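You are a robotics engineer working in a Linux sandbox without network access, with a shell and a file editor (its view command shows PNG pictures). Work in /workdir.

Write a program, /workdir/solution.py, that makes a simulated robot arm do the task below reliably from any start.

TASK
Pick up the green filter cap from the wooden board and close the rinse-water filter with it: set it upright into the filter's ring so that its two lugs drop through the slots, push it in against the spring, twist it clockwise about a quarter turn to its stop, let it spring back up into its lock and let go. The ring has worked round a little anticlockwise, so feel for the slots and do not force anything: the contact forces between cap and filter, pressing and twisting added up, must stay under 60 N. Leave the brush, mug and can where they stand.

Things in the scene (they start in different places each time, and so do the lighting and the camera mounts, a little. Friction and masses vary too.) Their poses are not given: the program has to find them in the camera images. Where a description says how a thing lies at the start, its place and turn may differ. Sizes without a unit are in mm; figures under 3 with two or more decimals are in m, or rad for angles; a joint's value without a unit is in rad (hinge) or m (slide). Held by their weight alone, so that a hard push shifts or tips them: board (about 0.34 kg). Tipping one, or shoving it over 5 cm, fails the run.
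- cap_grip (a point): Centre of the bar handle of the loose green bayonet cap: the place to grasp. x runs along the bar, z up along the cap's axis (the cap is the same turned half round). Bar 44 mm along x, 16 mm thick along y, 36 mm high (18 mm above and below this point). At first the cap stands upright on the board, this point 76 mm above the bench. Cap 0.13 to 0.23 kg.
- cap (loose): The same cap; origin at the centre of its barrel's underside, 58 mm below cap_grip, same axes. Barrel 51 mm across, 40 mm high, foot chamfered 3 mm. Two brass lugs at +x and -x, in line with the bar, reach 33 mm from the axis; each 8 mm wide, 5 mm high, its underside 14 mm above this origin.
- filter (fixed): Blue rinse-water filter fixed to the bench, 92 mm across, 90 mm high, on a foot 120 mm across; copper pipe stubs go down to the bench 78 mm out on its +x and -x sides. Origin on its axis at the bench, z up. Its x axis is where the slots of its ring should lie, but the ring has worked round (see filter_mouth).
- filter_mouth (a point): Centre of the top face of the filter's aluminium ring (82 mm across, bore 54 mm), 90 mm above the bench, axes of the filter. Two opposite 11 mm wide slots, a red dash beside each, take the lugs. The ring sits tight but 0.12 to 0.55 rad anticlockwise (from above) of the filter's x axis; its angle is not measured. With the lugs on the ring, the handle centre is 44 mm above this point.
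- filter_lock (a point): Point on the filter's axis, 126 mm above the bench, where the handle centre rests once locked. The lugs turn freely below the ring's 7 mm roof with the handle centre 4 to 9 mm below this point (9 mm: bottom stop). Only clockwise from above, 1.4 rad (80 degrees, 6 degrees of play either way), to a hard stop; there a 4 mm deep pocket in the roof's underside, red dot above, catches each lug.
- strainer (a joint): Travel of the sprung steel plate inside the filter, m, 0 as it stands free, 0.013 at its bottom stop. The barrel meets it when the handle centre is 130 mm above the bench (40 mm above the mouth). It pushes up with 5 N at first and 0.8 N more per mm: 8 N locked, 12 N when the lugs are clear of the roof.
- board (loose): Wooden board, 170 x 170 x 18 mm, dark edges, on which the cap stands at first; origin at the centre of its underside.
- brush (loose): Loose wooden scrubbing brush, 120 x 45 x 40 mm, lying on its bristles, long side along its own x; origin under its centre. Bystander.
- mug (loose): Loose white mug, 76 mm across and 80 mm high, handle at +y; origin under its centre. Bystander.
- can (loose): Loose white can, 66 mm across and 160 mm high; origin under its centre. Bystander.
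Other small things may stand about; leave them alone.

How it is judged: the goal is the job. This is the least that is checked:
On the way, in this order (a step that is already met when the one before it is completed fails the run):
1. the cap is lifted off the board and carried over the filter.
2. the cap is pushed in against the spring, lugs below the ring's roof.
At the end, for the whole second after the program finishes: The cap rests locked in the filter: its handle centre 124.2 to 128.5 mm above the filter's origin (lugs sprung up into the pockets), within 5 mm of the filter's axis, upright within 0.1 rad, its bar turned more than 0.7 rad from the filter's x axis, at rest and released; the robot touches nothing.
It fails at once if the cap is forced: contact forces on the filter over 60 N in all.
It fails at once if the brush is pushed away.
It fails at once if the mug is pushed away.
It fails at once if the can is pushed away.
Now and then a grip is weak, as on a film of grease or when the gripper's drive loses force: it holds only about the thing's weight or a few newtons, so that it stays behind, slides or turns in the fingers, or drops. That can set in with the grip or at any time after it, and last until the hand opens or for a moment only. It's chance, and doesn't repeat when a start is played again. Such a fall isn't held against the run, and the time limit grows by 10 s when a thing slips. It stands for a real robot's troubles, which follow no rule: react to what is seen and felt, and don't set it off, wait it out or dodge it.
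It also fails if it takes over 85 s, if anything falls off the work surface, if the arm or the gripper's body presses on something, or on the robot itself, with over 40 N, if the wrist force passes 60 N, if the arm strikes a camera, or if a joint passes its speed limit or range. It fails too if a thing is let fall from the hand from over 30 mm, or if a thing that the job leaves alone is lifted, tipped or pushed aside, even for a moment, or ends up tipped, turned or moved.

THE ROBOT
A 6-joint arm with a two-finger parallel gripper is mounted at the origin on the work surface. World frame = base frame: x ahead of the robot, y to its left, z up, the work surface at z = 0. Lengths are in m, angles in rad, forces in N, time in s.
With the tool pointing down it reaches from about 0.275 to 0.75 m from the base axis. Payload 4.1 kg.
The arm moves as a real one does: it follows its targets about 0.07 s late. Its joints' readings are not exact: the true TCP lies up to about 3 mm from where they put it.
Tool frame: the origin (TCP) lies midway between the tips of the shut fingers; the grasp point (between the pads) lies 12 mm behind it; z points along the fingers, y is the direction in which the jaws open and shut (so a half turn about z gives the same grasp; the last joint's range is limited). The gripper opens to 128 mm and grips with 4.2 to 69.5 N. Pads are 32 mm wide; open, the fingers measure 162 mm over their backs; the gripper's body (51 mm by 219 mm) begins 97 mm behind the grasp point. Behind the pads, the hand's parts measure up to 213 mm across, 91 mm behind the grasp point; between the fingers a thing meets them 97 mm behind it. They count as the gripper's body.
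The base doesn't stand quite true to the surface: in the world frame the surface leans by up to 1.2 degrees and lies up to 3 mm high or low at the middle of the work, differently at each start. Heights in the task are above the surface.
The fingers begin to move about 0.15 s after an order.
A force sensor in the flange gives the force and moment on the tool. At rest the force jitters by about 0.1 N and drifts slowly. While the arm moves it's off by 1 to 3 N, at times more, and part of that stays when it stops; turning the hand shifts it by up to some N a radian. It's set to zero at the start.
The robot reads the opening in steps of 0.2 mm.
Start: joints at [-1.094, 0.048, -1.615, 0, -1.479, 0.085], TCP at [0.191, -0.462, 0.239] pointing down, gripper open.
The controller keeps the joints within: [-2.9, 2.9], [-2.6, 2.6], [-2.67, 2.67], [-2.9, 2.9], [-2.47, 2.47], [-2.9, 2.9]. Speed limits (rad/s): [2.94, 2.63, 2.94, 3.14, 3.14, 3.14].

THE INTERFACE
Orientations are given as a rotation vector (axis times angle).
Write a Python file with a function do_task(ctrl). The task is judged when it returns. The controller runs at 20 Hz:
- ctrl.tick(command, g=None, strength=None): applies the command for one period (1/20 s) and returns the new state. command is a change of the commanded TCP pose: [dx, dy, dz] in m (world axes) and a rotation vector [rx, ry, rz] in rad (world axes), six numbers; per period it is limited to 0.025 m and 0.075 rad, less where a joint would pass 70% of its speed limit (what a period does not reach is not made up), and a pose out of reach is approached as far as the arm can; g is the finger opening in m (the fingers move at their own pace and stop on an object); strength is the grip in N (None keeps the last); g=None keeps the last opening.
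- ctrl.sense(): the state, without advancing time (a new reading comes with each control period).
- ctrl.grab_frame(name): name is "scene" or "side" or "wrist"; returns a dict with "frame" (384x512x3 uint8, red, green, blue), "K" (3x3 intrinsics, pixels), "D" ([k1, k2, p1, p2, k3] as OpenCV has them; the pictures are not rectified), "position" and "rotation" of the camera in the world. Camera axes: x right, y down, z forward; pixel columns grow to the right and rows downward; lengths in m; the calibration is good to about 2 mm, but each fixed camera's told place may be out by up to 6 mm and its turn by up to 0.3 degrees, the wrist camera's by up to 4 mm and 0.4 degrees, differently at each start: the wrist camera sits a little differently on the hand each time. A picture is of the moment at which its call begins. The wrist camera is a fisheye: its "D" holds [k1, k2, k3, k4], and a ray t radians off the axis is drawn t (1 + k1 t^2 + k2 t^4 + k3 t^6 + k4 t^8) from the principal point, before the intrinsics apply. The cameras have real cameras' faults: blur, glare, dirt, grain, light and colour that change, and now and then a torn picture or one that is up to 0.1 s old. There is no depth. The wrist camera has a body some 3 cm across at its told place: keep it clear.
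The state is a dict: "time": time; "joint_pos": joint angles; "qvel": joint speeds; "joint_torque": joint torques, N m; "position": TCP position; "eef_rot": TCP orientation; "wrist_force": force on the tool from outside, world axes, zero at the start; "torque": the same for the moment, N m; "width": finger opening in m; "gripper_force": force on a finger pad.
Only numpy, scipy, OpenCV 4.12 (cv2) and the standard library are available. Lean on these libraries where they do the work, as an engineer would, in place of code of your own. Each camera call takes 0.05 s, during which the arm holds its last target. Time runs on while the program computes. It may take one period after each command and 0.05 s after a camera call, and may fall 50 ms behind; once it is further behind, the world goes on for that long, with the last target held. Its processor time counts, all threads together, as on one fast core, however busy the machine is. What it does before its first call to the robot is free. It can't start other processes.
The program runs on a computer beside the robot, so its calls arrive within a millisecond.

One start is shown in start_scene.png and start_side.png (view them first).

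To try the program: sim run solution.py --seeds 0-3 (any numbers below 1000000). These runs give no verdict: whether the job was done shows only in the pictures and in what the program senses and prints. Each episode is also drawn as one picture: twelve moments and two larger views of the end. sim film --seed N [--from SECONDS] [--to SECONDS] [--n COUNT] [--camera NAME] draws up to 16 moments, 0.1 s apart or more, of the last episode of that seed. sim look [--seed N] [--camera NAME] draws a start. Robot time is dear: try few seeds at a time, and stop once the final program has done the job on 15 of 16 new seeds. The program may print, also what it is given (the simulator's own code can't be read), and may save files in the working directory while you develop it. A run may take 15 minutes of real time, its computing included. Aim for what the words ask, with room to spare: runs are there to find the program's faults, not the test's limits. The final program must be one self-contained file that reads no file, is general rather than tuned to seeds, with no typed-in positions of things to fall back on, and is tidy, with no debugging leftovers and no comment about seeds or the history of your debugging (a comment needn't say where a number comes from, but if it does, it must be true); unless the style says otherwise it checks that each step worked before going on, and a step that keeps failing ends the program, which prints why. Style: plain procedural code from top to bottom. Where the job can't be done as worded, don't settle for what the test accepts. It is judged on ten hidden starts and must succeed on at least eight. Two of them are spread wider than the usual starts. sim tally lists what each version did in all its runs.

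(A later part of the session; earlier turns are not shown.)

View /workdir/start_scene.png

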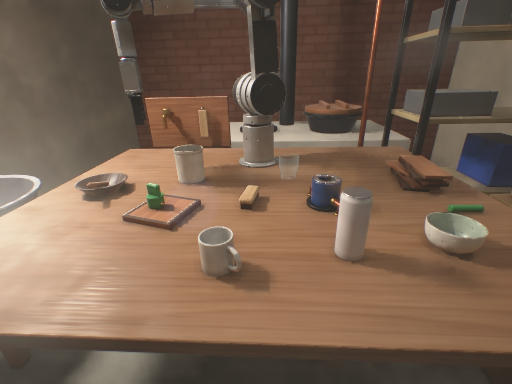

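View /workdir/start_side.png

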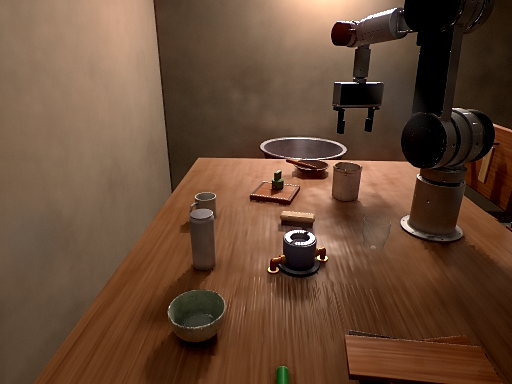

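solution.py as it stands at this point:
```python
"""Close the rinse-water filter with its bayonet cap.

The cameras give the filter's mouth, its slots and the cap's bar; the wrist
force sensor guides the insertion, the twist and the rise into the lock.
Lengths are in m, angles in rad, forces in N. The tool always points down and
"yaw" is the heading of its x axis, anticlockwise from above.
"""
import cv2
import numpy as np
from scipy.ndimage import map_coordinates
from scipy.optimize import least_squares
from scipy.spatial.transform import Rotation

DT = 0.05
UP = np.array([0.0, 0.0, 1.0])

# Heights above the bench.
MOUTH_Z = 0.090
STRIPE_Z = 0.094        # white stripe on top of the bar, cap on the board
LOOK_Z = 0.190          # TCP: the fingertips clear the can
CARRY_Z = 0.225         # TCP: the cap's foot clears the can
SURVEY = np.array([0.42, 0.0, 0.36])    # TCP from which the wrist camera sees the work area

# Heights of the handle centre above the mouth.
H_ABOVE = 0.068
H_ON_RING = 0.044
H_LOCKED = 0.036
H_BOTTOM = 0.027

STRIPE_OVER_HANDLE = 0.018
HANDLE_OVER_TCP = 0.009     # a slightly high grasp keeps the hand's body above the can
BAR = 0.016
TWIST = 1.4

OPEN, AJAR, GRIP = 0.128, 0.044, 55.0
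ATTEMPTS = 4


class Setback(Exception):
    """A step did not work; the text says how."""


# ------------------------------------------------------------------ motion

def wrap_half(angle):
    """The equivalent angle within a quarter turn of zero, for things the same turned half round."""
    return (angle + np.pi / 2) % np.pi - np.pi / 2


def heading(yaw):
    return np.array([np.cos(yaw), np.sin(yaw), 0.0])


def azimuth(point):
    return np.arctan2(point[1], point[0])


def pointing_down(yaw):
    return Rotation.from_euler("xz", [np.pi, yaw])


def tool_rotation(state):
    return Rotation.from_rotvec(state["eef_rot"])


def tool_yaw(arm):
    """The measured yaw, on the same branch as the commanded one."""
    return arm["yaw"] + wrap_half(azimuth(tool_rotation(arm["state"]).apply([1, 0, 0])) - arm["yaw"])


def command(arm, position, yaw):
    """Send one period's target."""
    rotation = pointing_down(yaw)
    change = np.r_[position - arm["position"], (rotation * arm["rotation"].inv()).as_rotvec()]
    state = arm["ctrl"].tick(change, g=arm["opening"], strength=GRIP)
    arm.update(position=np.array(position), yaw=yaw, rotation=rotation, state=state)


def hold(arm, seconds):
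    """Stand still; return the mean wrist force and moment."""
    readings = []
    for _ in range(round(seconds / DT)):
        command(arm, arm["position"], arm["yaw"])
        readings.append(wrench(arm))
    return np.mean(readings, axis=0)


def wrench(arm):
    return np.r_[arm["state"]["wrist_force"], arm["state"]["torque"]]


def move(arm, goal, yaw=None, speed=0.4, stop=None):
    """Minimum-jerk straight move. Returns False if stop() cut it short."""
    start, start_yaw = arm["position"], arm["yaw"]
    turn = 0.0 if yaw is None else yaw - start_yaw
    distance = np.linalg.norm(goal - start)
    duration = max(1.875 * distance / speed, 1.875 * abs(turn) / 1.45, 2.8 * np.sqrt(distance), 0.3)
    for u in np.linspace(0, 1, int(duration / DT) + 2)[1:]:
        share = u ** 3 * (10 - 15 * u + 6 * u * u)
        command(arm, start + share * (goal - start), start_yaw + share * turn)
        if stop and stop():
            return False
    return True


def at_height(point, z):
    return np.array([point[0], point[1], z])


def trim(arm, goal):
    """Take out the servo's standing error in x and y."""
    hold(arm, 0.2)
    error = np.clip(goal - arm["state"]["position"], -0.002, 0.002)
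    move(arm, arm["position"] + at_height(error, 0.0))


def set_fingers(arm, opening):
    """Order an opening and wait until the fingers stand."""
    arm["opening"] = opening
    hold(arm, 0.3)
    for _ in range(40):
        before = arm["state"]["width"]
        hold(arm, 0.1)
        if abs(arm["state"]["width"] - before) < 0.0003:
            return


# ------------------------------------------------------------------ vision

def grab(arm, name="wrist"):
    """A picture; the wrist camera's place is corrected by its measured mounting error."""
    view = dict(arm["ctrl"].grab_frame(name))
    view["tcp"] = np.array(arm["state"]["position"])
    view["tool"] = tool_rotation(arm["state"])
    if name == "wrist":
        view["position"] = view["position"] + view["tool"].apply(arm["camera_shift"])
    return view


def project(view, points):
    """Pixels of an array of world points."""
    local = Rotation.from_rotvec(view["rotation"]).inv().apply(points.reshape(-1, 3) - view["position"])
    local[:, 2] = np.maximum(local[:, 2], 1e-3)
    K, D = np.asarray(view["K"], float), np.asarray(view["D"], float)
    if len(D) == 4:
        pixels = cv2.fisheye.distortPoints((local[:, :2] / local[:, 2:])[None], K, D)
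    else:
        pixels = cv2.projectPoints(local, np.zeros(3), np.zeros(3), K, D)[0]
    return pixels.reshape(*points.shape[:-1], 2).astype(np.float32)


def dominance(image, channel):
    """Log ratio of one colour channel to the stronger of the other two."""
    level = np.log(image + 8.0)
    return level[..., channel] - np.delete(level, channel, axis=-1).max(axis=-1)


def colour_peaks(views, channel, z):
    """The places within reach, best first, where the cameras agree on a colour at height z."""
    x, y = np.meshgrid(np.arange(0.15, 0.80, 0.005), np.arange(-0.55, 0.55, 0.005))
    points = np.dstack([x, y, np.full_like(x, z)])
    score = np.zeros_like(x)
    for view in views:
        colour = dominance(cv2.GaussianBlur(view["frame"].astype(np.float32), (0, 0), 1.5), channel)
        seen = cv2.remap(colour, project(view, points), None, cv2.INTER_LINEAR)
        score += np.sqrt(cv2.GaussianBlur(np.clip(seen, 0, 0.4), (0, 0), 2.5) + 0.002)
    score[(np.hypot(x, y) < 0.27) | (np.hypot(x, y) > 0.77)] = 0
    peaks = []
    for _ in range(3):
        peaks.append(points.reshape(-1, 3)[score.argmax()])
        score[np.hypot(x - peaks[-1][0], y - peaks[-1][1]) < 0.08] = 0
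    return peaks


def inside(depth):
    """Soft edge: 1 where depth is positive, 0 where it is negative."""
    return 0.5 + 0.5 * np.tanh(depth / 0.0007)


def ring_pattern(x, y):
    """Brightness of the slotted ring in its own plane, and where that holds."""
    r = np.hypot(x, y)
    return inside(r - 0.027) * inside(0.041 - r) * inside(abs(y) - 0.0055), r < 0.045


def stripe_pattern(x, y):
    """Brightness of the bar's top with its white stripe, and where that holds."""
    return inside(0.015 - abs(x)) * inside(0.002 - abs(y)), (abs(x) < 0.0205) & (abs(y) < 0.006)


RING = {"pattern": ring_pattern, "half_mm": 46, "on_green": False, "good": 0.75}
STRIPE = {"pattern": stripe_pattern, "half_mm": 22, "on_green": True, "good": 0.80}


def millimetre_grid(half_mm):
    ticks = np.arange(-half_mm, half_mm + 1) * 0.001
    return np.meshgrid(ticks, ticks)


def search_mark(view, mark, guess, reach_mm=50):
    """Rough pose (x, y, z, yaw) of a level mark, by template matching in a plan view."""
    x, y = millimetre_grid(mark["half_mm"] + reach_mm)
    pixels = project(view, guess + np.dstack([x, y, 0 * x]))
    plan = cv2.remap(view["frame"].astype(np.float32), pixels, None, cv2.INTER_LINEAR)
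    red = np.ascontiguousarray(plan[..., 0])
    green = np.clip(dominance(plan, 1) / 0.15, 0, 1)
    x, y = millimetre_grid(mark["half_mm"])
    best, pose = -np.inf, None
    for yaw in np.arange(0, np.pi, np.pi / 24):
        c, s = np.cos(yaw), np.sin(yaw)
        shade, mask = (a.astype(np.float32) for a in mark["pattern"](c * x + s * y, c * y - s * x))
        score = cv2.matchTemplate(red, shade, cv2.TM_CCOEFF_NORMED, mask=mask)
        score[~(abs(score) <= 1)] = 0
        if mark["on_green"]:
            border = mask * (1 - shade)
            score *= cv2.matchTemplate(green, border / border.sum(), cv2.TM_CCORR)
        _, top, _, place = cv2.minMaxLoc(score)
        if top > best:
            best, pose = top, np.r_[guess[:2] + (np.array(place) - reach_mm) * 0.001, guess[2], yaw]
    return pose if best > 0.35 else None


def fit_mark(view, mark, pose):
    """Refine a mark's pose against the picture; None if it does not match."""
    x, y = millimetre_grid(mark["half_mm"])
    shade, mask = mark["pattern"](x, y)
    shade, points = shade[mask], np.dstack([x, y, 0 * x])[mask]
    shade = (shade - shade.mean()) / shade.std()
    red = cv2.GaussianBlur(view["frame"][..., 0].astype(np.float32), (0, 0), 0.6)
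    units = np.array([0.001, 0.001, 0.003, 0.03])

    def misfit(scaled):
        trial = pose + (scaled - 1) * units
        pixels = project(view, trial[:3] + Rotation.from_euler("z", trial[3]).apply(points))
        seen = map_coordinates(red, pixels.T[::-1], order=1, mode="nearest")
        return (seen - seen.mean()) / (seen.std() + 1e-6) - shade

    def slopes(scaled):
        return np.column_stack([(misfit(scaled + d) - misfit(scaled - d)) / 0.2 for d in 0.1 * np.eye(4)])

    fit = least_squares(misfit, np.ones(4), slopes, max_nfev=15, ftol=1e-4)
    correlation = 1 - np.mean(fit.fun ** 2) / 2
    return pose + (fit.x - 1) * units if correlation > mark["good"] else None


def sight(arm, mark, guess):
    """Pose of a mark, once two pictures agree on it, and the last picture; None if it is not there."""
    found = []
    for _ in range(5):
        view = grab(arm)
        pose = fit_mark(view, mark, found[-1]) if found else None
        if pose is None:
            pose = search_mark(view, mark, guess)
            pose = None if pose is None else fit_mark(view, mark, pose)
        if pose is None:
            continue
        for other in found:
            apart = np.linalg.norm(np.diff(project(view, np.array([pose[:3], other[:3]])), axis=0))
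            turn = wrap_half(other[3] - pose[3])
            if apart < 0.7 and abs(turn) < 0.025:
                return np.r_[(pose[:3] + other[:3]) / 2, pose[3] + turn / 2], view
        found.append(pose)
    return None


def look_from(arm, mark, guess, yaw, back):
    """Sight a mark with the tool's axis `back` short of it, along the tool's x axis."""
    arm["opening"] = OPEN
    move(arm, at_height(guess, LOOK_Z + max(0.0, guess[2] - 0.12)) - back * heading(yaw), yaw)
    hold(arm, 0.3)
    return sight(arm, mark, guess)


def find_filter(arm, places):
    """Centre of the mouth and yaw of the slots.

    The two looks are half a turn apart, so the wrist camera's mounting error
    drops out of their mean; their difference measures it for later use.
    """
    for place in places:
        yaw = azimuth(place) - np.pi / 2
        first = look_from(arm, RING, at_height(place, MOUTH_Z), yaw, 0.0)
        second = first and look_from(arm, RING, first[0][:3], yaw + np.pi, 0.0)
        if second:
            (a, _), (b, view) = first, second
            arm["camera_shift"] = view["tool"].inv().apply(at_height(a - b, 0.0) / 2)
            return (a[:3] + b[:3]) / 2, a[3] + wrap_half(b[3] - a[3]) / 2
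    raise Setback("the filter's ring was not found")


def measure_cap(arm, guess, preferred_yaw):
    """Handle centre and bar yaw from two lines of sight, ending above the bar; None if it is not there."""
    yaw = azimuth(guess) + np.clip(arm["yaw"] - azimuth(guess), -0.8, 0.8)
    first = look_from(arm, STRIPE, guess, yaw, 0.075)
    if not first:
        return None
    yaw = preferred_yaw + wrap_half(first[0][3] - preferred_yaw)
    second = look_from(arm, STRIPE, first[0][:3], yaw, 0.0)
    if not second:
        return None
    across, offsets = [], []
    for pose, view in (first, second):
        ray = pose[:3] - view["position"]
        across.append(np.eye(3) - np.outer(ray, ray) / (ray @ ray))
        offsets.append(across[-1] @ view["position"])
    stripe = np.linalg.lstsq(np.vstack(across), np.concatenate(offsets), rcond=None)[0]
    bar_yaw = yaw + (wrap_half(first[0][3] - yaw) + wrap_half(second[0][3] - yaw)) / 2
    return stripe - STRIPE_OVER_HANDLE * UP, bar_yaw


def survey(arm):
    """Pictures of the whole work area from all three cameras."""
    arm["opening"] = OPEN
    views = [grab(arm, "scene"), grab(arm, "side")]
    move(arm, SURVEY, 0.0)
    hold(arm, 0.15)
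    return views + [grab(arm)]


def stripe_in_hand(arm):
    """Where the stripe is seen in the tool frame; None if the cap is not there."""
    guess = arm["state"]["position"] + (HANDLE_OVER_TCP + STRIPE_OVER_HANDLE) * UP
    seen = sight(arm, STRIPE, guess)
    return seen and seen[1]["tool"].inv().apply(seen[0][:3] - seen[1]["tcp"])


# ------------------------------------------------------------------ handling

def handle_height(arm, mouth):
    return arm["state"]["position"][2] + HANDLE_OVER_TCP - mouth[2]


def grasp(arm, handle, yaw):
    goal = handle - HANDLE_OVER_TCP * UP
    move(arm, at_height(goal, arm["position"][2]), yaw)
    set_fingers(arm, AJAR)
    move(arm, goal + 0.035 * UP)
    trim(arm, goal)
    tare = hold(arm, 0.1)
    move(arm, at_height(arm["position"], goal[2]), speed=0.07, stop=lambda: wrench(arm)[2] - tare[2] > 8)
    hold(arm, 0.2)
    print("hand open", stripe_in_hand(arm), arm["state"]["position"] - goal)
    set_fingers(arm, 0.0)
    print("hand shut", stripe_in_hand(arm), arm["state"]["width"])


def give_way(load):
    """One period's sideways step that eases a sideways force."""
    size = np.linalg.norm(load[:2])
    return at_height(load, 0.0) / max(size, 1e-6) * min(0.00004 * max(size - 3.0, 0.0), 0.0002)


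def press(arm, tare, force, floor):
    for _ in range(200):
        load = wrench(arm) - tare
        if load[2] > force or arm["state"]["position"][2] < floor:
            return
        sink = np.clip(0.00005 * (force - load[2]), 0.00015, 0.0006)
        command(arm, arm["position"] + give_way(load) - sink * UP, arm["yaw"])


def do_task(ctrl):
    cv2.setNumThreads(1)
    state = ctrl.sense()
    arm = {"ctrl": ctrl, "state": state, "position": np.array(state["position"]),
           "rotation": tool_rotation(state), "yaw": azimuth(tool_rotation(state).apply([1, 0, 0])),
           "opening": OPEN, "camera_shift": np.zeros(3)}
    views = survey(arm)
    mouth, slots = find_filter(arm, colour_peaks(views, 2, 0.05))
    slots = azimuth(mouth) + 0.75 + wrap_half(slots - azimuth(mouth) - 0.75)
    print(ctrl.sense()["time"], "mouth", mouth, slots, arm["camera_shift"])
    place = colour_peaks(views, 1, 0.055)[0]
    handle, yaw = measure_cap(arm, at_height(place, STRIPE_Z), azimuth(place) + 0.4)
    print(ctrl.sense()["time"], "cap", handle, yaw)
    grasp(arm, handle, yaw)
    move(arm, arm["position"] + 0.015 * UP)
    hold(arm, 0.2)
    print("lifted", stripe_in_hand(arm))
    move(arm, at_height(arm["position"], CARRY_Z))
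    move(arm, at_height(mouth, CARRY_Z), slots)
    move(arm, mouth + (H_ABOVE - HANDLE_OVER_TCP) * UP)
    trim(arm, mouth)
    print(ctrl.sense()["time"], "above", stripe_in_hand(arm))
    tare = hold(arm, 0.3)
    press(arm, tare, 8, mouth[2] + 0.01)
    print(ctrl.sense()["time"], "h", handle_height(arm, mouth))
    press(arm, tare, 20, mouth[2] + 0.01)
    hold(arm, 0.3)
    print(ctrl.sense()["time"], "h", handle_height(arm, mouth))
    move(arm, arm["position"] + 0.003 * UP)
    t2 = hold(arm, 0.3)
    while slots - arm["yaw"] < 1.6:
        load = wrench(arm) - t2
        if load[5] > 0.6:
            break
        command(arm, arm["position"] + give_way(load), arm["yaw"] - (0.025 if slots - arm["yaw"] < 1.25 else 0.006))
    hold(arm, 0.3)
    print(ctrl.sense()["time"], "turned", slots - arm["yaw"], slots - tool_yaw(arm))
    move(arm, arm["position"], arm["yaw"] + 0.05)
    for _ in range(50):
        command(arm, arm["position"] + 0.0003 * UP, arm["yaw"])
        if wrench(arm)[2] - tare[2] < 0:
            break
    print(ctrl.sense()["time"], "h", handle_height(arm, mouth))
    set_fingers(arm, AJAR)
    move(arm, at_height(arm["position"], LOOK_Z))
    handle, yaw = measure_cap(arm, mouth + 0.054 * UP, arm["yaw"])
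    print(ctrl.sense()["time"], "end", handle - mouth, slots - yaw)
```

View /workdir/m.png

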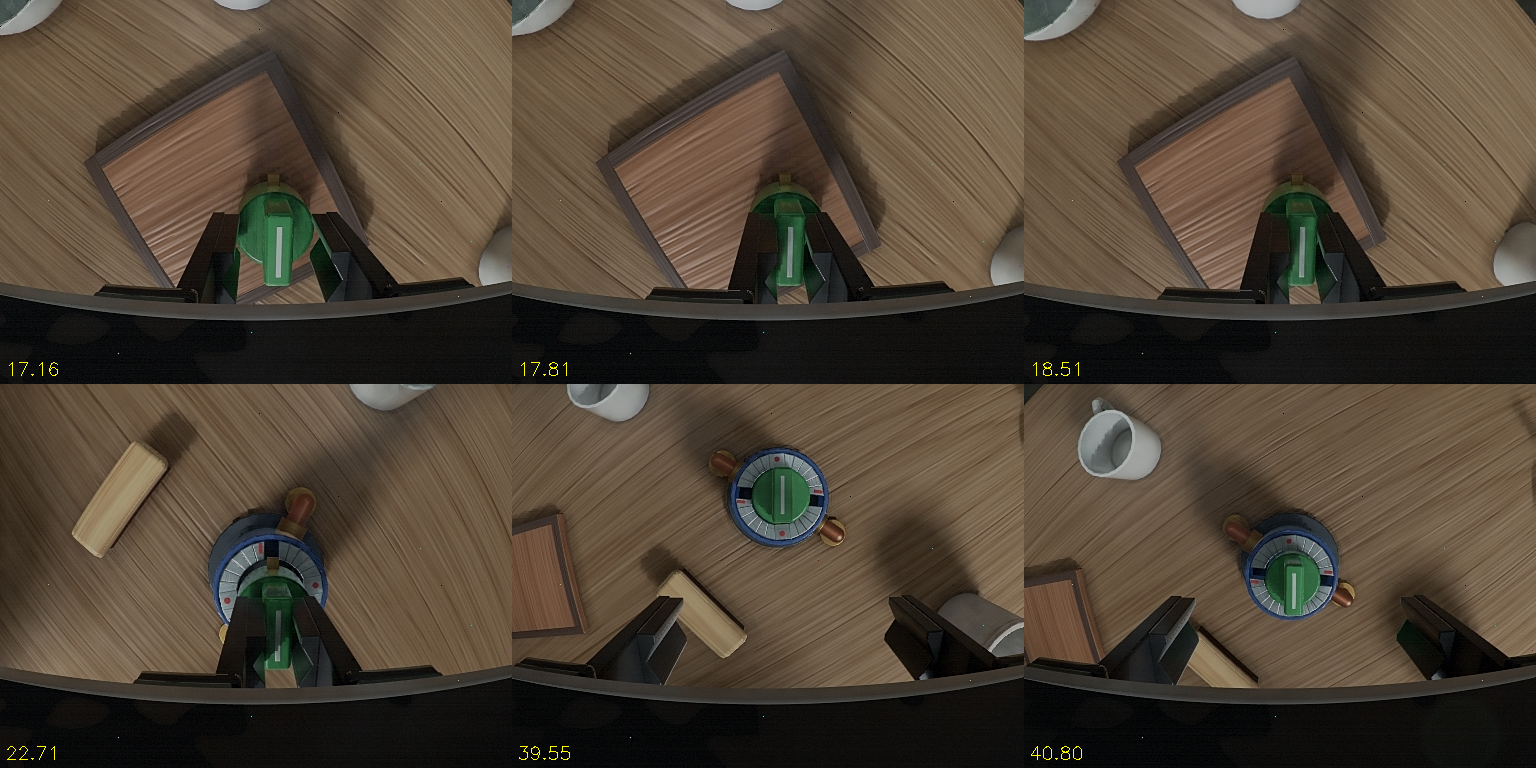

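```bash
cd /workdir; cat > t1.py <<'E'
import pickle,numpy as np,cv2,solution as S
from scipy.spatial.transform import Rotation as R
np.set_printoptions(precision=2,suppress=True,linewidth=200)
def feat(f,mode):
    im=f['frame'].astype(np.float32)
    if mode==0: return im[...,0]
    im=cv2.GaussianBlur(im,(0,0),.5)
    if mode==1: return (im[...,0]+2)/(im[...,1]+4)*100
    return np.minimum((im[...,0]+im[...,2])/(2*im[...,1]+4),1.1)*100
def run(f,guess):
    out=[]
    for mode in range(3):
        g=dict(f);fr=f['frame'].astype(np.float32)
        p=S.search_mark(f,S.STRIPE,guess)
        if p is None: return 'nosearch'
        fr[...,0]=feat(f,mode);g['frame']=fr
        lo,hi=0,1
        q=S.fit_mark(g,dict(S.STRIPE,good=0),p)
        for k in np.arange(.99,.5,-.03):
            if S.fit_mark(g,dict(S.STRIPE,good=k),q) is not None: break
        out.append((S.project(f,q[None,:3])[0],round(q[2]*1000,1),round(q[3],3),round(k,2)))
    return ' | '.join('%s %s %s %s'%o for o in out)
d=pickle.load(open('d/r_0.pkl','rb'))
for f in d['fr']:
    t=f['s']['time']
    if 17<t<24: print(round(t,2),round(f['s']['position'][2]*1000+27,1),run(f,f['s']['position']+[0,0,.027]))
for i in range(5):
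    d=pickle.load(open(f'd/v_{i}.pkl','rb'))
    for f in d['fr'][9::2]: print(i,run(f,np.r_[d['cap'],.094]))
E
python3 t1.py
```

```text
17.16 94.6 [278.39 251.95] 88.9 0.651 0.9 | [278.39 251.94] 89.0 0.655 0.93 | [278.38 251.97] 89.2 0.655 0.93
17.26 94.7 [278.4  251.94] 89.3 0.652 0.9 | [278.38 251.93] 89.3 0.655 0.93 | [278.37 251.97] 89.3 0.655 0.93
17.81 95.0 [277.73 252.47] 84.7 0.632 0.87 | [277.57 252.15] 87.1 0.652 0.9 | [277.58 252.  ] 88.3 0.65 0.93
17.91 95.0 [277.72 252.55] 84.1 0.632 0.87 | [277.56 252.28] 86.6 0.652 0.9 | [277.57 252.19] 87.5 0.652 0.93
18.51 112.3 [277.74 252.48] 101.6 0.632 0.87 | [277.56 251.93] 105.1 0.651 0.9 | [277.56 252.14] 104.6 0.652 0.93
18.56 111.3 [277.74 252.47] 100.9 0.632 0.87 | [277.57 251.9 ] 104.6 0.653 0.9 | [277.58 252.  ] 104.5 0.652 0.93
22.71 177.2 [277.8  251.76] 173.3 0.929 0.57 | [277.49 252.12] 170.0 0.913 0.9 | [277.49 252.06] 171.1 0.914 0.9
22.76 176.9 [277.78 251.77] 173.0 0.929 0.57 | [277.48 251.94] 171.1 0.913 0.9 | [277.47 252.05] 171.3 0.914 0.9
22.89 176.7 [277.8  251.69] 173.3 0.93 0.57 | [277.44 251.94] 170.8 0.912 0.9 | [277.47 252.03] 171.1 0.913 0.9
22.99 176.7 [277.81 251.72] 172.9 0.929 0.57 | [277.43 251.96] 170.4 0.912 0.9 | [277.43 252.02] 171.2 0.913 0.9
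23.09 176.7 [277.79 251.76] 172.8 0.929 0.57 | [277.46 252.19] 169.2 0.913 0.9 | [277.46 252.23] 169.7 0.913 0.9
0 [265.4  247.59] 77.4 2.865 0.9 | [265.32 247.59] 78.9 2.864 0.9 | [265.34 247.65] 84.7 2.864 0.93
0 [281.22 245.41] 82.9 2.862 0.96 | [281.15 245.1 ] 80.8 2.864 0.96 | [281.18 245.29] 85.6 2.863 0.96
0 [283.23 141.97] 85.5 2.865 0.96 | [283.21 141.81] 87.5 2.864 0.96 | [283.22 141.92] 90.1 2.864 0.96
0 [280.07 230.36] 86.9 2.863 0.96 | [280.15 230.34] 85.0 2.856 0.96 | [280.08 230.35] 87.1 2.857 0.96
1 [272.84 229.79] 89.1 0.295 0.96 | [272.86 229.7 ] 92.1 0.297 0.96 | [272.91 229.73] 95.0 0.297 0.96
1 [262.96 236.39] 83.8 0.302 0.96 | [262.95 236.2 ] 83.6 0.302 0.96 | [262.94 236.32] 86.2 0.302 0.96
1 [264.58 130.29] 89.8 0.297 0.96 | [264.57 130.07] 93.0 0.297 0.96 | [264.57 130.18] 94.2 0.297 0.96
1 [270.22 245.08] 92.9 0.309 0.96 | [269.91 245.09] 92.9 0.315 0.96 | [269.98 245.1 ] 94.8 0.314 0.96
2 [269.21 240.3 ] 88.6 0.66 0.96 | [269.3 240.2] 88.1 0.662 0.96 | [269.24 240.23] 91.5 0.662 0.96
2 [269.61 239.25] 76.3 0.655 0.93 | [269.58 238.98] 77.7 0.652 0.93 | [269.6  239.03] 80.5 0.651 0.93
2 [271.2  134.63] 84.2 0.66 0.96 | [271.22 134.56] 87.4 0.659 0.96 | [271.24 134.65] 88.9 0.659 0.96
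2 [268.31 238.04] 83.1 0.652 0.96 | [268.38 237.92] 82.5 0.649 0.96 | [268.23 237.97] 85.8 0.651 0.96
3 [269.39 239.74] 90.7 2.569 0.93 | [269.18 239.69] 91.0 2.571 0.93 | [269.36 239.75] 94.4 2.568 0.93
3 [272.95 240.97] 98.3 2.562 0.96 | [272.98 240.51] 95.0 2.563 0.96 | [272.94 240.67] 99.0 2.562 0.96
3 [273.45 133.01] 97.5 2.561 0.96 | [273.44 132.99] 101.0 2.56 0.99 | [273.43 133.07] 103.1 2.561 0.99
3 [274.68 237.23] 99.7 2.555 0.99 | [274.68 237.22] 98.4 2.554 0.96 | [274.77 237.24] 103.2 2.555 0.96
4 [275.54 233.03] 91.5 1.165 0.96 | [275.77 232.6 ] 87.3 1.164 0.96 | [275.66 232.77] 90.2 1.165 0.96
4 [270.64 231.95] 78.4 1.176 0.93 | [270.56 231.84] 80.3 1.175 0.93 | [270.65 231.88] 81.7 1.173 0.93
4 [273.58 125.83] 83.6 1.17 0.96 | [273.52 125.75] 89.0 1.168 0.96 | [273.67 125.87] 91.1 1.168 0.96
4 [270.26 235.69] 89.8 1.172 0.96 | [270.42 235.34] 87.6 1.171 0.96 | [270.33 235.48] 93.3 1.173 0.96
```

```bash
cd /workdir; python3 - <<'E'
s=open('solution.py').read()
def rep(a,b):
    global s
    assert s.count(a)==1,a
    s=s.replace(a,b)
def between(a,b,new):
    global s
    i=s.index(a);j=s.index(b,i) if b else len(s)
    s=s[:i]+new+s[j:]
between('# Heights of the handle','class Setback','''# Heights of the handle centre above the mouth.
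H_CHECK = 0.088         # room for a cap that has slid down in the fingers
H_ABOVE = 0.063
H_ON_RING = 0.044
H_ON_SPRING = 0.040
H_LOCKED = 0.036
H_BOTTOM = 0.027

STRIPE_OVER_HANDLE = 0.018
HANDLE_OVER_TCP = 0.009     # a slightly high grasp keeps the hand's body above the can
BAR = 0.016
TWIST = 1.4                 # from the slots to the pockets, with 0.1 of play either way
LEVER = 0.26                # from the force sensor down to the cap's foot
WRIST_RANGE = 2.65          # largest yaw either side of the arm's own heading

OPEN, AJAR, GRIP = 0.128, 0.044, 40.0
SLIP = 0.003
ATTEMPTS = 5


''')
rep('2.8 * np.sqrt(distance), 0.3)','0.3 + 2.6 * np.sqrt(distance))')
between('def trim','def set_fingers','''def trim(arm, goal):
    """Take out the servo's standing error in x and y."""
    hold(arm, 0.2)
    for _ in range(8):
        error = np.clip(goal - arm["state"]["position"], -0.002, 0.002)
        command(arm, arm["position"] + 0.15 * at_height(error, 0.0), arm["yaw"])


''')
rep('''def azimuth(point):
    return np.arctan2(point[1], point[0])
''','''def azimuth(point):
    return np.arctan2(point[1], point[0])


def reachable_yaw(yaw, place, preferred):
    """Of the yaws half a turn apart, the one nearest `preferred` that the wrist can take at `place`."""
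    slack = WRIST_RANGE - np.pi / 2
    preferred = np.clip(preferred, azimuth(place) - slack, azimuth(place) + slack)
    return preferred + wrap_half(yaw - preferred)
''')
between('def stripe_pattern','def millimetre_grid','''def stripe_pattern(x, y):
    """Brightness of the bar's top with its white stripe, and where that holds."""
    return inside(0.0145 - abs(x)) * inside(0.002 - abs(y)), (abs(x) < 0.0205) & (abs(y) < 0.006)


def ring_tone(frame):
    """The red channel: the ring is bright in it, the blue housing dark."""
    return frame[..., 0].astype(np.float32)


def stripe_tone(frame):
    """About 1 on wood and white and low on green, in light and shadow alike."""
    red, green, blue = cv2.split(cv2.GaussianBlur(frame.astype(np.float32), (0, 0), 0.5))
    ratio = (red + blue + 2) / (2 * green + 2)
    return np.minimum(ratio / np.median(ratio[:256:4, ::4]), 1.05)


RING = {"pattern": ring_pattern, "tone": ring_tone, "half_mm": 46, "on_green": False}
STRIPE = {"pattern": stripe_pattern, "tone": stripe_tone, "half_mm": 22, "on_green": True}


''')
rep('''    plan = cv2.remap(view["frame"].astype(np.float32), pixels, None, cv2.INTER_LINEAR)
    red = np.ascontiguousarray(plan[..., 0])
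    green = np.clip(dominance(plan, 1) / 0.15, 0, 1)
''','''    plan = cv2.remap(mark["tone"](view["frame"]), pixels, None, cv2.INTER_LINEAR, borderMode=cv2.BORDER_REPLICATE)
''')
rep('cv2.matchTemplate(red, shade','cv2.matchTemplate(plan, shade')
rep('cv2.matchTemplate(green, border','cv2.matchTemplate(np.clip((0.92 - plan) / 0.15, 0, 1), border')
rep('''    red = cv2.GaussianBlur(view["frame"][..., 0].astype(np.float32), (0, 0), 0.6)''','''    tone = cv2.GaussianBlur(mark["tone"](view["frame"]), (0, 0), 0.6)''')
rep('map_coordinates(red,','map_coordinates(tone,')
rep('correlation > mark["good"]','correlation > 0.75')
between('def find_filter',None,'''def crossing(sightings):
    """The point nearest to the lines of sight."""
    across, offsets = [], []
    for pose, view in sightings:
        ray = pose[:3] - view["position"]
        across.append(np.eye(3) - np.outer(ray, ray) / (ray @ ray))
        offsets.append(across[-1] @ view["position"])
    return np.linalg.lstsq(np.vstack(across), np.concatenate(offsets), rcond=None)[0]


def at_level(sighting, z):
    """Where a line of sight meets the height z."""
    pose, view = sighting
    ray = pose[:3] - view["position"]
    return view["position"] + ray * (z - view["position"][2]) / ray[2]


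def mean_yaw(sightings):
    first = sightings[0][0][3]
    return first + np.mean([wrap_half(pose[3] - first) for pose, _ in sightings])


def survey(arm):
    """Pictures of the whole work area from all three cameras."""
    arm["opening"] = OPEN
    views = [grab(arm, "scene"), grab(arm, "side")]
    move(arm, SURVEY, 0.0)
    hold(arm, 0.15)
    return views + [grab(arm)]


def find_filter(arm, places):
    """Centre of the mouth and yaw of the slots.

    Two looks from different places give the height. The third is half a turn from the second, so
    the wrist camera's mounting error drops out of their mean; their difference measures that error.
    """
    for place in places:
        yaw = azimuth(place) - np.pi / 2
        first = look_from(arm, RING, at_height(place, MOUTH_Z), yaw, 0.075)
        second = first and look_from(arm, RING, first[0][:3], yaw, 0.0)
        third = second and look_from(arm, RING, second[0][:3], yaw + np.pi, 0.0)
        if third:
            z = crossing([first, second])[2]
            a, b = at_level(second, z), at_level(third, z)
            arm["camera_shift"] = third[1]["tool"].inv().apply((a - b) / 2)
            mouth = (a + b) / 2
            return mouth, reachable_yaw(mean_yaw([first, second, third]), mouth, azimuth(mouth) + TWIST / 2)
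    raise Setback("the filter's ring was not found")


def find_cap(arm, places, preferred_yaw):
    """Handle centre and bar yaw of the upright cap, trying the places in turn; None if it is at none."""
    for place in places:
        yaw = np.clip(arm["yaw"], azimuth(place) - 1.0, azimuth(place) + 1.0)
        first = look_from(arm, STRIPE, place, yaw, 0.075)
        second = first and look_from(arm, STRIPE, first[0][:3], reachable_yaw(first[0][3], place, preferred_yaw), 0.0)
        if second:
            yaw = arm["yaw"] + wrap_half(mean_yaw([first, second]) - arm["yaw"])
            return crossing([first, second]) - STRIPE_OVER_HANDLE * UP, yaw
    return None


def cap_places(views):
    return [at_height(peak, STRIPE_Z) for peak in colour_peaks(views, 1, 0.055)]


def stripe_depth(arm):
    """How far along the tool's axis the held cap's stripe is seen; None if it is not seen."""
    seen = sight(arm, STRIPE, arm["state"]["position"] + (HANDLE_OVER_TCP + STRIPE_OVER_HANDLE) * UP)
    if not seen:
        return None
    pose, view = seen
    camera, stripe = view["tool"].inv().apply(np.array([view["position"], pose[:3]]) - view["tcp"])
    return camera[2] + (stripe[2] - camera[2]) * camera[0] / (camera[0] - stripe[0])


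# ------------------------------------------------------------------ handling

def holding(arm):
    return abs(arm["state"]["width"] - BAR) < 0.003


def slid(arm):
    """How far the cap has slid down in the fingers since it was grasped."""
    depth = stripe_depth(arm) if holding(arm) else None
    return np.inf if depth is None else depth - arm["grasp_depth"]


def handle_height(arm, mouth):
    return arm["state"]["position"][2] + HANDLE_OVER_TCP - arm["slide"] - mouth[2]


def side_force(load):
    """Sideways force on the cap, taken from the moment, which drifts far less as the hand turns."""
    return np.array([-load[4], load[3], 0.0]) / LEVER


def give_way(load):
    """One period's sideways step that eases a sideways force."""
    force = side_force(load)
    size = np.linalg.norm(force)
    return force / max(size, 1e-6) * np.clip(0.00004 * (size - 1.2), 0.0, 0.0002)


def press(arm, tare, force, travel):
    """Creep down, giving way sideways, until `force` pushes back. False if `travel` is used up first."""
    floor = arm["position"][2] - travel
    pushed = 0
    while arm["position"][2] > floor:
        load = wrench(arm) - tare
        if load[2] < force:
            sink = np.clip(0.00006 * (force - load[2]), 0.0002, 0.00045)
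        else:
            sink = -0.0002 if load[2] > force + 4 else 0.0
            pushed += 1
            if pushed >= (3 if np.linalg.norm(side_force(load)) < 3 else 20):
                return True
        command(arm, arm["position"] + give_way(load) - sink * UP, arm["yaw"])
    return False


def grasp(arm, handle, yaw):
    """Close the fingers on the bar; return the unloaded force reading."""
    goal = handle - HANDLE_OVER_TCP * UP
    arm["opening"] = AJAR
    move(arm, at_height(goal, arm["position"][2]), yaw)
    move(arm, goal + 0.035 * UP)
    tare = hold(arm, 0.15)
    if not move(arm, goal, speed=0.07, stop=lambda: wrench(arm)[2] - tare[2] > 6):
        raise Setback("the hand met something on its way down to the bar")
    trim(arm, goal)
    tare = hold(arm, 0.15)
    set_fingers(arm, 0.0)
    arm["slide"] = 0.0
    arm["grasp_depth"] = stripe_depth(arm)
    if not holding(arm) or arm["grasp_depth"] is None:
        raise Setback("the bar is not between the fingers")
    return tare


def put_back(arm, handle, yaw):
    """Stand the cap down, by feel, where it was picked up."""
    if np.linalg.norm((arm["position"] - handle)[:2]) > 0.01:
        move(arm, at_height(arm["position"], CARRY_Z))
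        move(arm, at_height(handle, CARRY_Z), yaw)
        move(arm, handle + 0.02 * UP)
    press(arm, hold(arm, 0.2), 3.0, arm["position"][2] - handle[2] + HANDLE_OVER_TCP + 0.001)


def lift(arm, handle, yaw):
    move(arm, arm["position"] + 0.012 * UP)
    if abs(slid(arm)) > SLIP:
        put_back(arm, handle, yaw)
        raise Setback("the cap slipped as it was lifted")


def carry(arm, mouth, slots):
    """Bring the cap over the mouth, its lugs over the slots."""
    legs = [(at_height(arm["position"], CARRY_Z), None), (at_height(mouth, CARRY_Z), slots),
            (mouth + (H_CHECK - HANDLE_OVER_TCP) * UP, None)]
    for goal, yaw in legs:
        if not move(arm, goal, yaw, stop=lambda: not holding(arm)):
            raise Setback("the cap fell from the fingers")


def feel_for_slots(arm, tare):
    """With the lugs resting lightly on the ring, turn to and fro until they drop."""
    ring = arm["state"]["position"][2]
    for goal in arm["yaw"] + np.array([-0.12, 0.12, -0.35, 0.35]):
        way = np.sign(goal - arm["yaw"])
        while way * (goal - arm["yaw"]) > 0:
            load = wrench(arm) - tare
            if arm["state"]["position"][2] < ring - 0.002:
                return
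            if -way * load[5] > 0.35:
                break
            sink = np.clip(0.00005 * (8 - load[2]), -0.0003, 0.0003)
            command(arm, arm["position"] + give_way(load) - sink * UP, arm["yaw"] + 0.005 * way)
    raise Setback("the lugs did not drop through the slots")


def set_in(arm, mouth):
    """Lower the cap until its barrel is in the bore; return the unloaded force reading, or None if it is not."""
    goal = mouth + (H_ABOVE - HANDLE_OVER_TCP + max(arm["slide"], 0.0)) * UP
    move(arm, goal)
    trim(arm, goal)
    tare = hold(arm, 0.15)
    press(arm, tare, 9.0, H_ABOVE - H_BOTTOM + 0.02)
    return tare if handle_height(arm, mouth) < H_ON_RING + 0.005 else None


def push_in(arm, mouth, tare):
    """Push against the spring to the bottom stop, then rise to the middle of the free play."""
    if not press(arm, tare, 19.0, 0.03):
        raise Setback("the bottom stop was not felt")
    print("bottom", handle_height(arm, mouth))
    if handle_height(arm, mouth) > H_BOTTOM + 0.004:
        raise Setback("the cap stuck with its lugs above the roof's underside")
    level = arm["state"]["position"][2] + 0.002
    for _ in range(30):
        if arm["state"]["position"][2] > level - 0.0005:
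            break
        command(arm, arm["position"] + 0.0003 * UP, arm["yaw"])


def twist(arm, slots):
    """Turn clockwise until the stop is felt, creeping where the lugs may meet something."""
    tare = hold(arm, 0.2)
    width, drag = arm["state"]["width"], 0.0
    while True:
        turned = slots - arm["yaw"]
        load = wrench(arm) - tare
        near_stop = turned > TWIST - 0.02
        resisted = load[5] - drag > (0.18 if near_stop else 0.35)
        if resisted or arm["state"]["width"] > width + 0.001 or turned > TWIST + 0.2:
            break
        if not near_stop:
            drag += 0.05 * (load[5] - drag)
        step = np.clip(min(0.3 * (turned - 0.08), 0.2 * (TWIST - turned)), 0.0025 if near_stop else 0.005, 0.03)
        command(arm, arm["position"] + give_way(load), arm["yaw"] - step)
    command(arm, arm["position"], tool_yaw(arm) + 0.03)
    hold(arm, 0.15)
    print("turned", turned)
    if not resisted or not near_stop:
        raise Setback(f"the twist ended after {turned:.2f} rad without the stop being felt")


def let_spring_up(arm, tare):
    """Follow the spring upward until the hand no longer bears it."""
    for _ in range(60):
        load = wrench(arm) - tare
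        if load[2] < 3.0:
            return
        command(arm, arm["position"] + give_way(load) + 0.0003 * UP, arm["yaw"])


def let_go(arm):
    set_fingers(arm, AJAR)
    move(arm, at_height(arm["position"], max(LOOK_Z, arm["position"][2])))


# ------------------------------------------------------------------ the task

def in_filter(handle, mouth):
    return np.linalg.norm((handle - mouth)[:2]) < 0.008 and handle[2] - mouth[2] < H_ON_RING + 0.005


def locked(handle, yaw, mouth, slots):
    return (in_filter(handle, mouth) and abs(handle[2] - mouth[2] - H_LOCKED) < 0.003
            and abs(wrap_half(slots - TWIST - yaw)) < 0.11)


def fit_cap(arm, handle, yaw, mouth, slots):
    """Take the cap from wherever it stands to the lock, and leave it unloaded in the fingers."""
    tare = grasp(arm, handle, yaw)
    under_roof = in_filter(handle, mouth) and handle[2] - mouth[2] < H_ON_SPRING - 0.002
    if not in_filter(handle, mouth):
        lift(arm, handle, yaw)
        carry(arm, mouth, slots)
        arm["slide"] = slid(arm)
        print("slide", arm["slide"])
        tare = set_in(arm, mouth) if np.isfinite(arm["slide"]) else None
        if tare is None:
            put_back(arm, handle, yaw)
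            raise Setback("the cap did not go into the bore")
    elif not under_roof:
        move(arm, mouth + (H_ON_RING + 0.003 - HANDLE_OVER_TCP) * UP)
        move(arm, arm["position"], slots)
        press(arm, tare, 9.0, 0.025)
    try:
        if abs(arm["slide"]) > SLIP:
            raise Setback("the cap slipped on the way and needs a fresh grip")
        if not under_roof and handle_height(arm, mouth) > H_ON_SPRING + 0.001:
            feel_for_slots(arm, tare)
            slots = arm["yaw"]
        push_in(arm, mouth, tare)
        twist(arm, slots)
    finally:
        let_spring_up(arm, tare)
    print("rest", handle_height(arm, mouth))


def close_filter(arm):
    views = survey(arm)
    mouth, slots = find_filter(arm, colour_peaks(views, 2, 0.05))
    print("mouth", mouth, slots, arm["camera_shift"])
    cap = find_cap(arm, cap_places(views), slots)
    for _ in range(ATTEMPTS):
        cap = cap or find_cap(arm, cap_places(survey(arm)), slots)
        if cap is None:
            raise Setback("the cap was not found standing upright")
        print("cap", *cap, arm["state"]["time"])
        try:
            fit_cap(arm, *cap, mouth, slots)
        except Setback as why:
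            print(f"{arm['state']['time']:.1f} s: {why}")
        below = at_height(arm["position"], min(arm["position"][2], LOOK_Z - 0.07)) + 0.027 * UP
        let_go(arm)
        cap = find_cap(arm, [below], slots - TWIST / 2)
        if cap: print("seen", cap[0] - mouth, slots - cap[1])
        if cap and locked(*cap, mouth, slots):
            return
    raise Setback(f"the cap is not locked after {ATTEMPTS} attempts")


def do_task(ctrl):
    cv2.setNumThreads(1)
    state = ctrl.sense()
    arm = {"ctrl": ctrl, "state": state, "position": np.array(state["position"]),
           "rotation": tool_rotation(state), "yaw": azimuth(tool_rotation(state).apply([1, 0, 0])),
           "opening": OPEN, "camera_shift": np.zeros(3)}
    try:
        close_filter(arm)
        print("The cap is locked in the filter.")
    except Setback as why:
        print(f"Giving up: {why}.")
''')
open('solution.py','w').write(s)
E
cat solution.py wrap.txt > dbg.py; sim run dbg.py --seeds 2-7
```

```text
seed 2: ran (62.92 s, 2.02 s of it while the program computed)
  peaks (forces smoothed over 0.04 s; joint_speed as a share of its limit): {'wrist_N': 4.4, 'joint_speed': 0.51}
  printed:
    LOG 1
    mouth [0.544  0.2623 0.0936] -0.00078220219824221 [ 0.0034 -0.0004  0.    ]
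    cap [ 0.4546 -0.2211  0.0723] -0.27435264620026434 15.8583
    19.8 s: the bar is not between the fingers
    seen [-0.0897 -0.4843 -0.0212] 0.27302176095805986
    cap [ 0.4543 -0.222   0.0723] -0.27380396315630207 24.925
    28.8 s: the bar is not between the fingers
    seen [-0.0899 -0.4853 -0.0211] 0.2724558832883728
    cap [ 0.4541 -0.223   0.0725] -0.273238085486615 33.9667
    37.9 s: the bar is not between the fingers
    seen [-0.0902 -0.4863 -0.0214] 0.2722502326502114
    cap [ 0.4538 -0.224   0.0722] -0.27303243484845363 43.1167
    47.1 s: the bar is not between the fingers
    seen [-0.0904 -0.4873 -0.0211] 0.2723995684955385
    cap [ 0.4536 -0.225   0.0724] -0.2731817706937807 52.2833
    56.2 s: the bar is not between the fingers
    seen [-0.0907 -0.4883 -0.0214] 0.27154960477681267
    Giving up: the cap is not locked after 5 attempts.
seed 3: ran (45.49 s, 0.69 s of it while the program computed)
  peaks (forces smoothed over 0.04 s; joint_speed as a share of its limit): {'wrist_N': 19.62, 'joint_speed': 0.51}
  printed:
    LOG 3
    mouth [ 0.5173 -0.0977  0.089 ] 0.45963547815668193 [0.0005 0.001  0.    ]
    cap [0.5226 0.1947 0.0763] 0.29682537310644164 15.425
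    slide 7.639059194775033e-05
    bottom 0.0268972088920042
    turned 1.5026841121713725
    rest 0.03564437356212945
    seen [-0.0019 -0.      0.0358] 1.4744590506311592
    The cap is locked in the filter.
seed 4: ran (47.07 s, 0.57 s of it while the program computed)
  peaks (forces smoothed over 0.04 s; joint_speed as a share of its limit): {'wrist_N': 23.24, 'joint_speed': 0.51}
  printed:
    LOG 2
    mouth [0.6867 0.1931 0.0903] 0.04674253574230036 [-0.0004  0.0008 -0.    ]
    cap [ 0.4529 -0.2074  0.0778] -0.5828943215542575 16.025
    slide -0.00011543142376033155
    bottom 0.02501866828496535
    turned 1.5076841121713722
    rest 0.03378467841666906
    seen [0.     0.     0.0357] 1.4671034942417174
    The cap is locked in the filter.
seed 5: ran (58.64 s, 0.79 s of it while the program computed)
  peaks (forces smoothed over 0.04 s; joint_speed as a share of its limit): {'wrist_N': 24.75, 'joint_speed': 0.46}
  printed:
    LOG 4
    mouth [ 0.4601 -0.2765  0.0844] 0.32389277458766386 [-0.0025 -0.0004 -0.    ]
    cap [0.5782 0.0613 0.0765] 1.1685136964155047 15.8083
    slide 0.006209134576419084
    31.4 s: the cap slipped on the way and needs a fresh grip
    seen [ 0.     -0.0003  0.04  ] 0.0048899954954841895
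    cap [ 0.4601 -0.2768  0.1243] 0.31900277909217967 35.8167
    bottom 0.027085807479113808
    turned 1.5001841121713724
    rest 0.03569204487448746
    seen [-0.0004 -0.0004  0.0356] 1.463734036729328
    The cap is locked in the filter.
seed 6: ran (45.08 s, 0.57 s of it while the program computed)
  peaks (forces smoothed over 0.04 s; joint_speed as a share of its limit): {'wrist_N': 21.43, 'joint_speed': 0.55}
  printed:
    LOG 5
    mouth [0.5246 0.1919 0.0982] 0.4193575343679323 [ 0.0009 -0.0003  0.    ]
    cap [ 0.561  -0.2192  0.0816] 0.06974647585609217 15.075
    slide 0.00018251732418317346
    bottom 0.026749250562293075
    turned 1.5001841121713728
    rest 0.03561747023814826
    seen [ 0.0001 -0.0005  0.0363] 1.4624220605630451
    The cap is locked in the filter.
seed 7: ran (60.01 s, 0.46 s of it while the program computed)
  peaks (forces smoothed over 0.04 s; joint_speed as a share of its limit): {'wrist_N': 26.65, 'joint_speed': 0.48}
  printed:
    LOG 6
    mouth [ 0.387  -0.2449  0.0881] 0.04361887152490107 [0.0011 0.0015 0.    ]
    cap [0.578  0.2637 0.0831] -0.10064174353345967 16.675
    slide 0.006346294410840336
    32.9 s: the cap slipped on the way and needs a fresh grip
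    seen [-0.001  -0.0005  0.0385] -0.01131644299006096
    cap [ 0.386  -0.2454  0.1265] 0.05493531451496203 37.325
    bottom 0.02602602190522843
    turned 1.4901841121713726
    rest 0.034642097049776
    seen [-0.001  -0.0003  0.0362] 1.4536448177456902
    The cap is locked in the filter.
seed 2 drawn, picture: /workdir/pics/film_14_2.png
seed 3 drawn, picture: /workdir/pics/film_14_3.png
seed 4 drawn, picture: /workdir/pics/film_14_4.png
seed 5 drawn, picture: /workdir/pics/film_14_5.png
seed 6 drawn, picture: /workdir/pics/film_14_6.png
seed 7 drawn, picture: /workdir/pics/film_14_7.png
6 run
```

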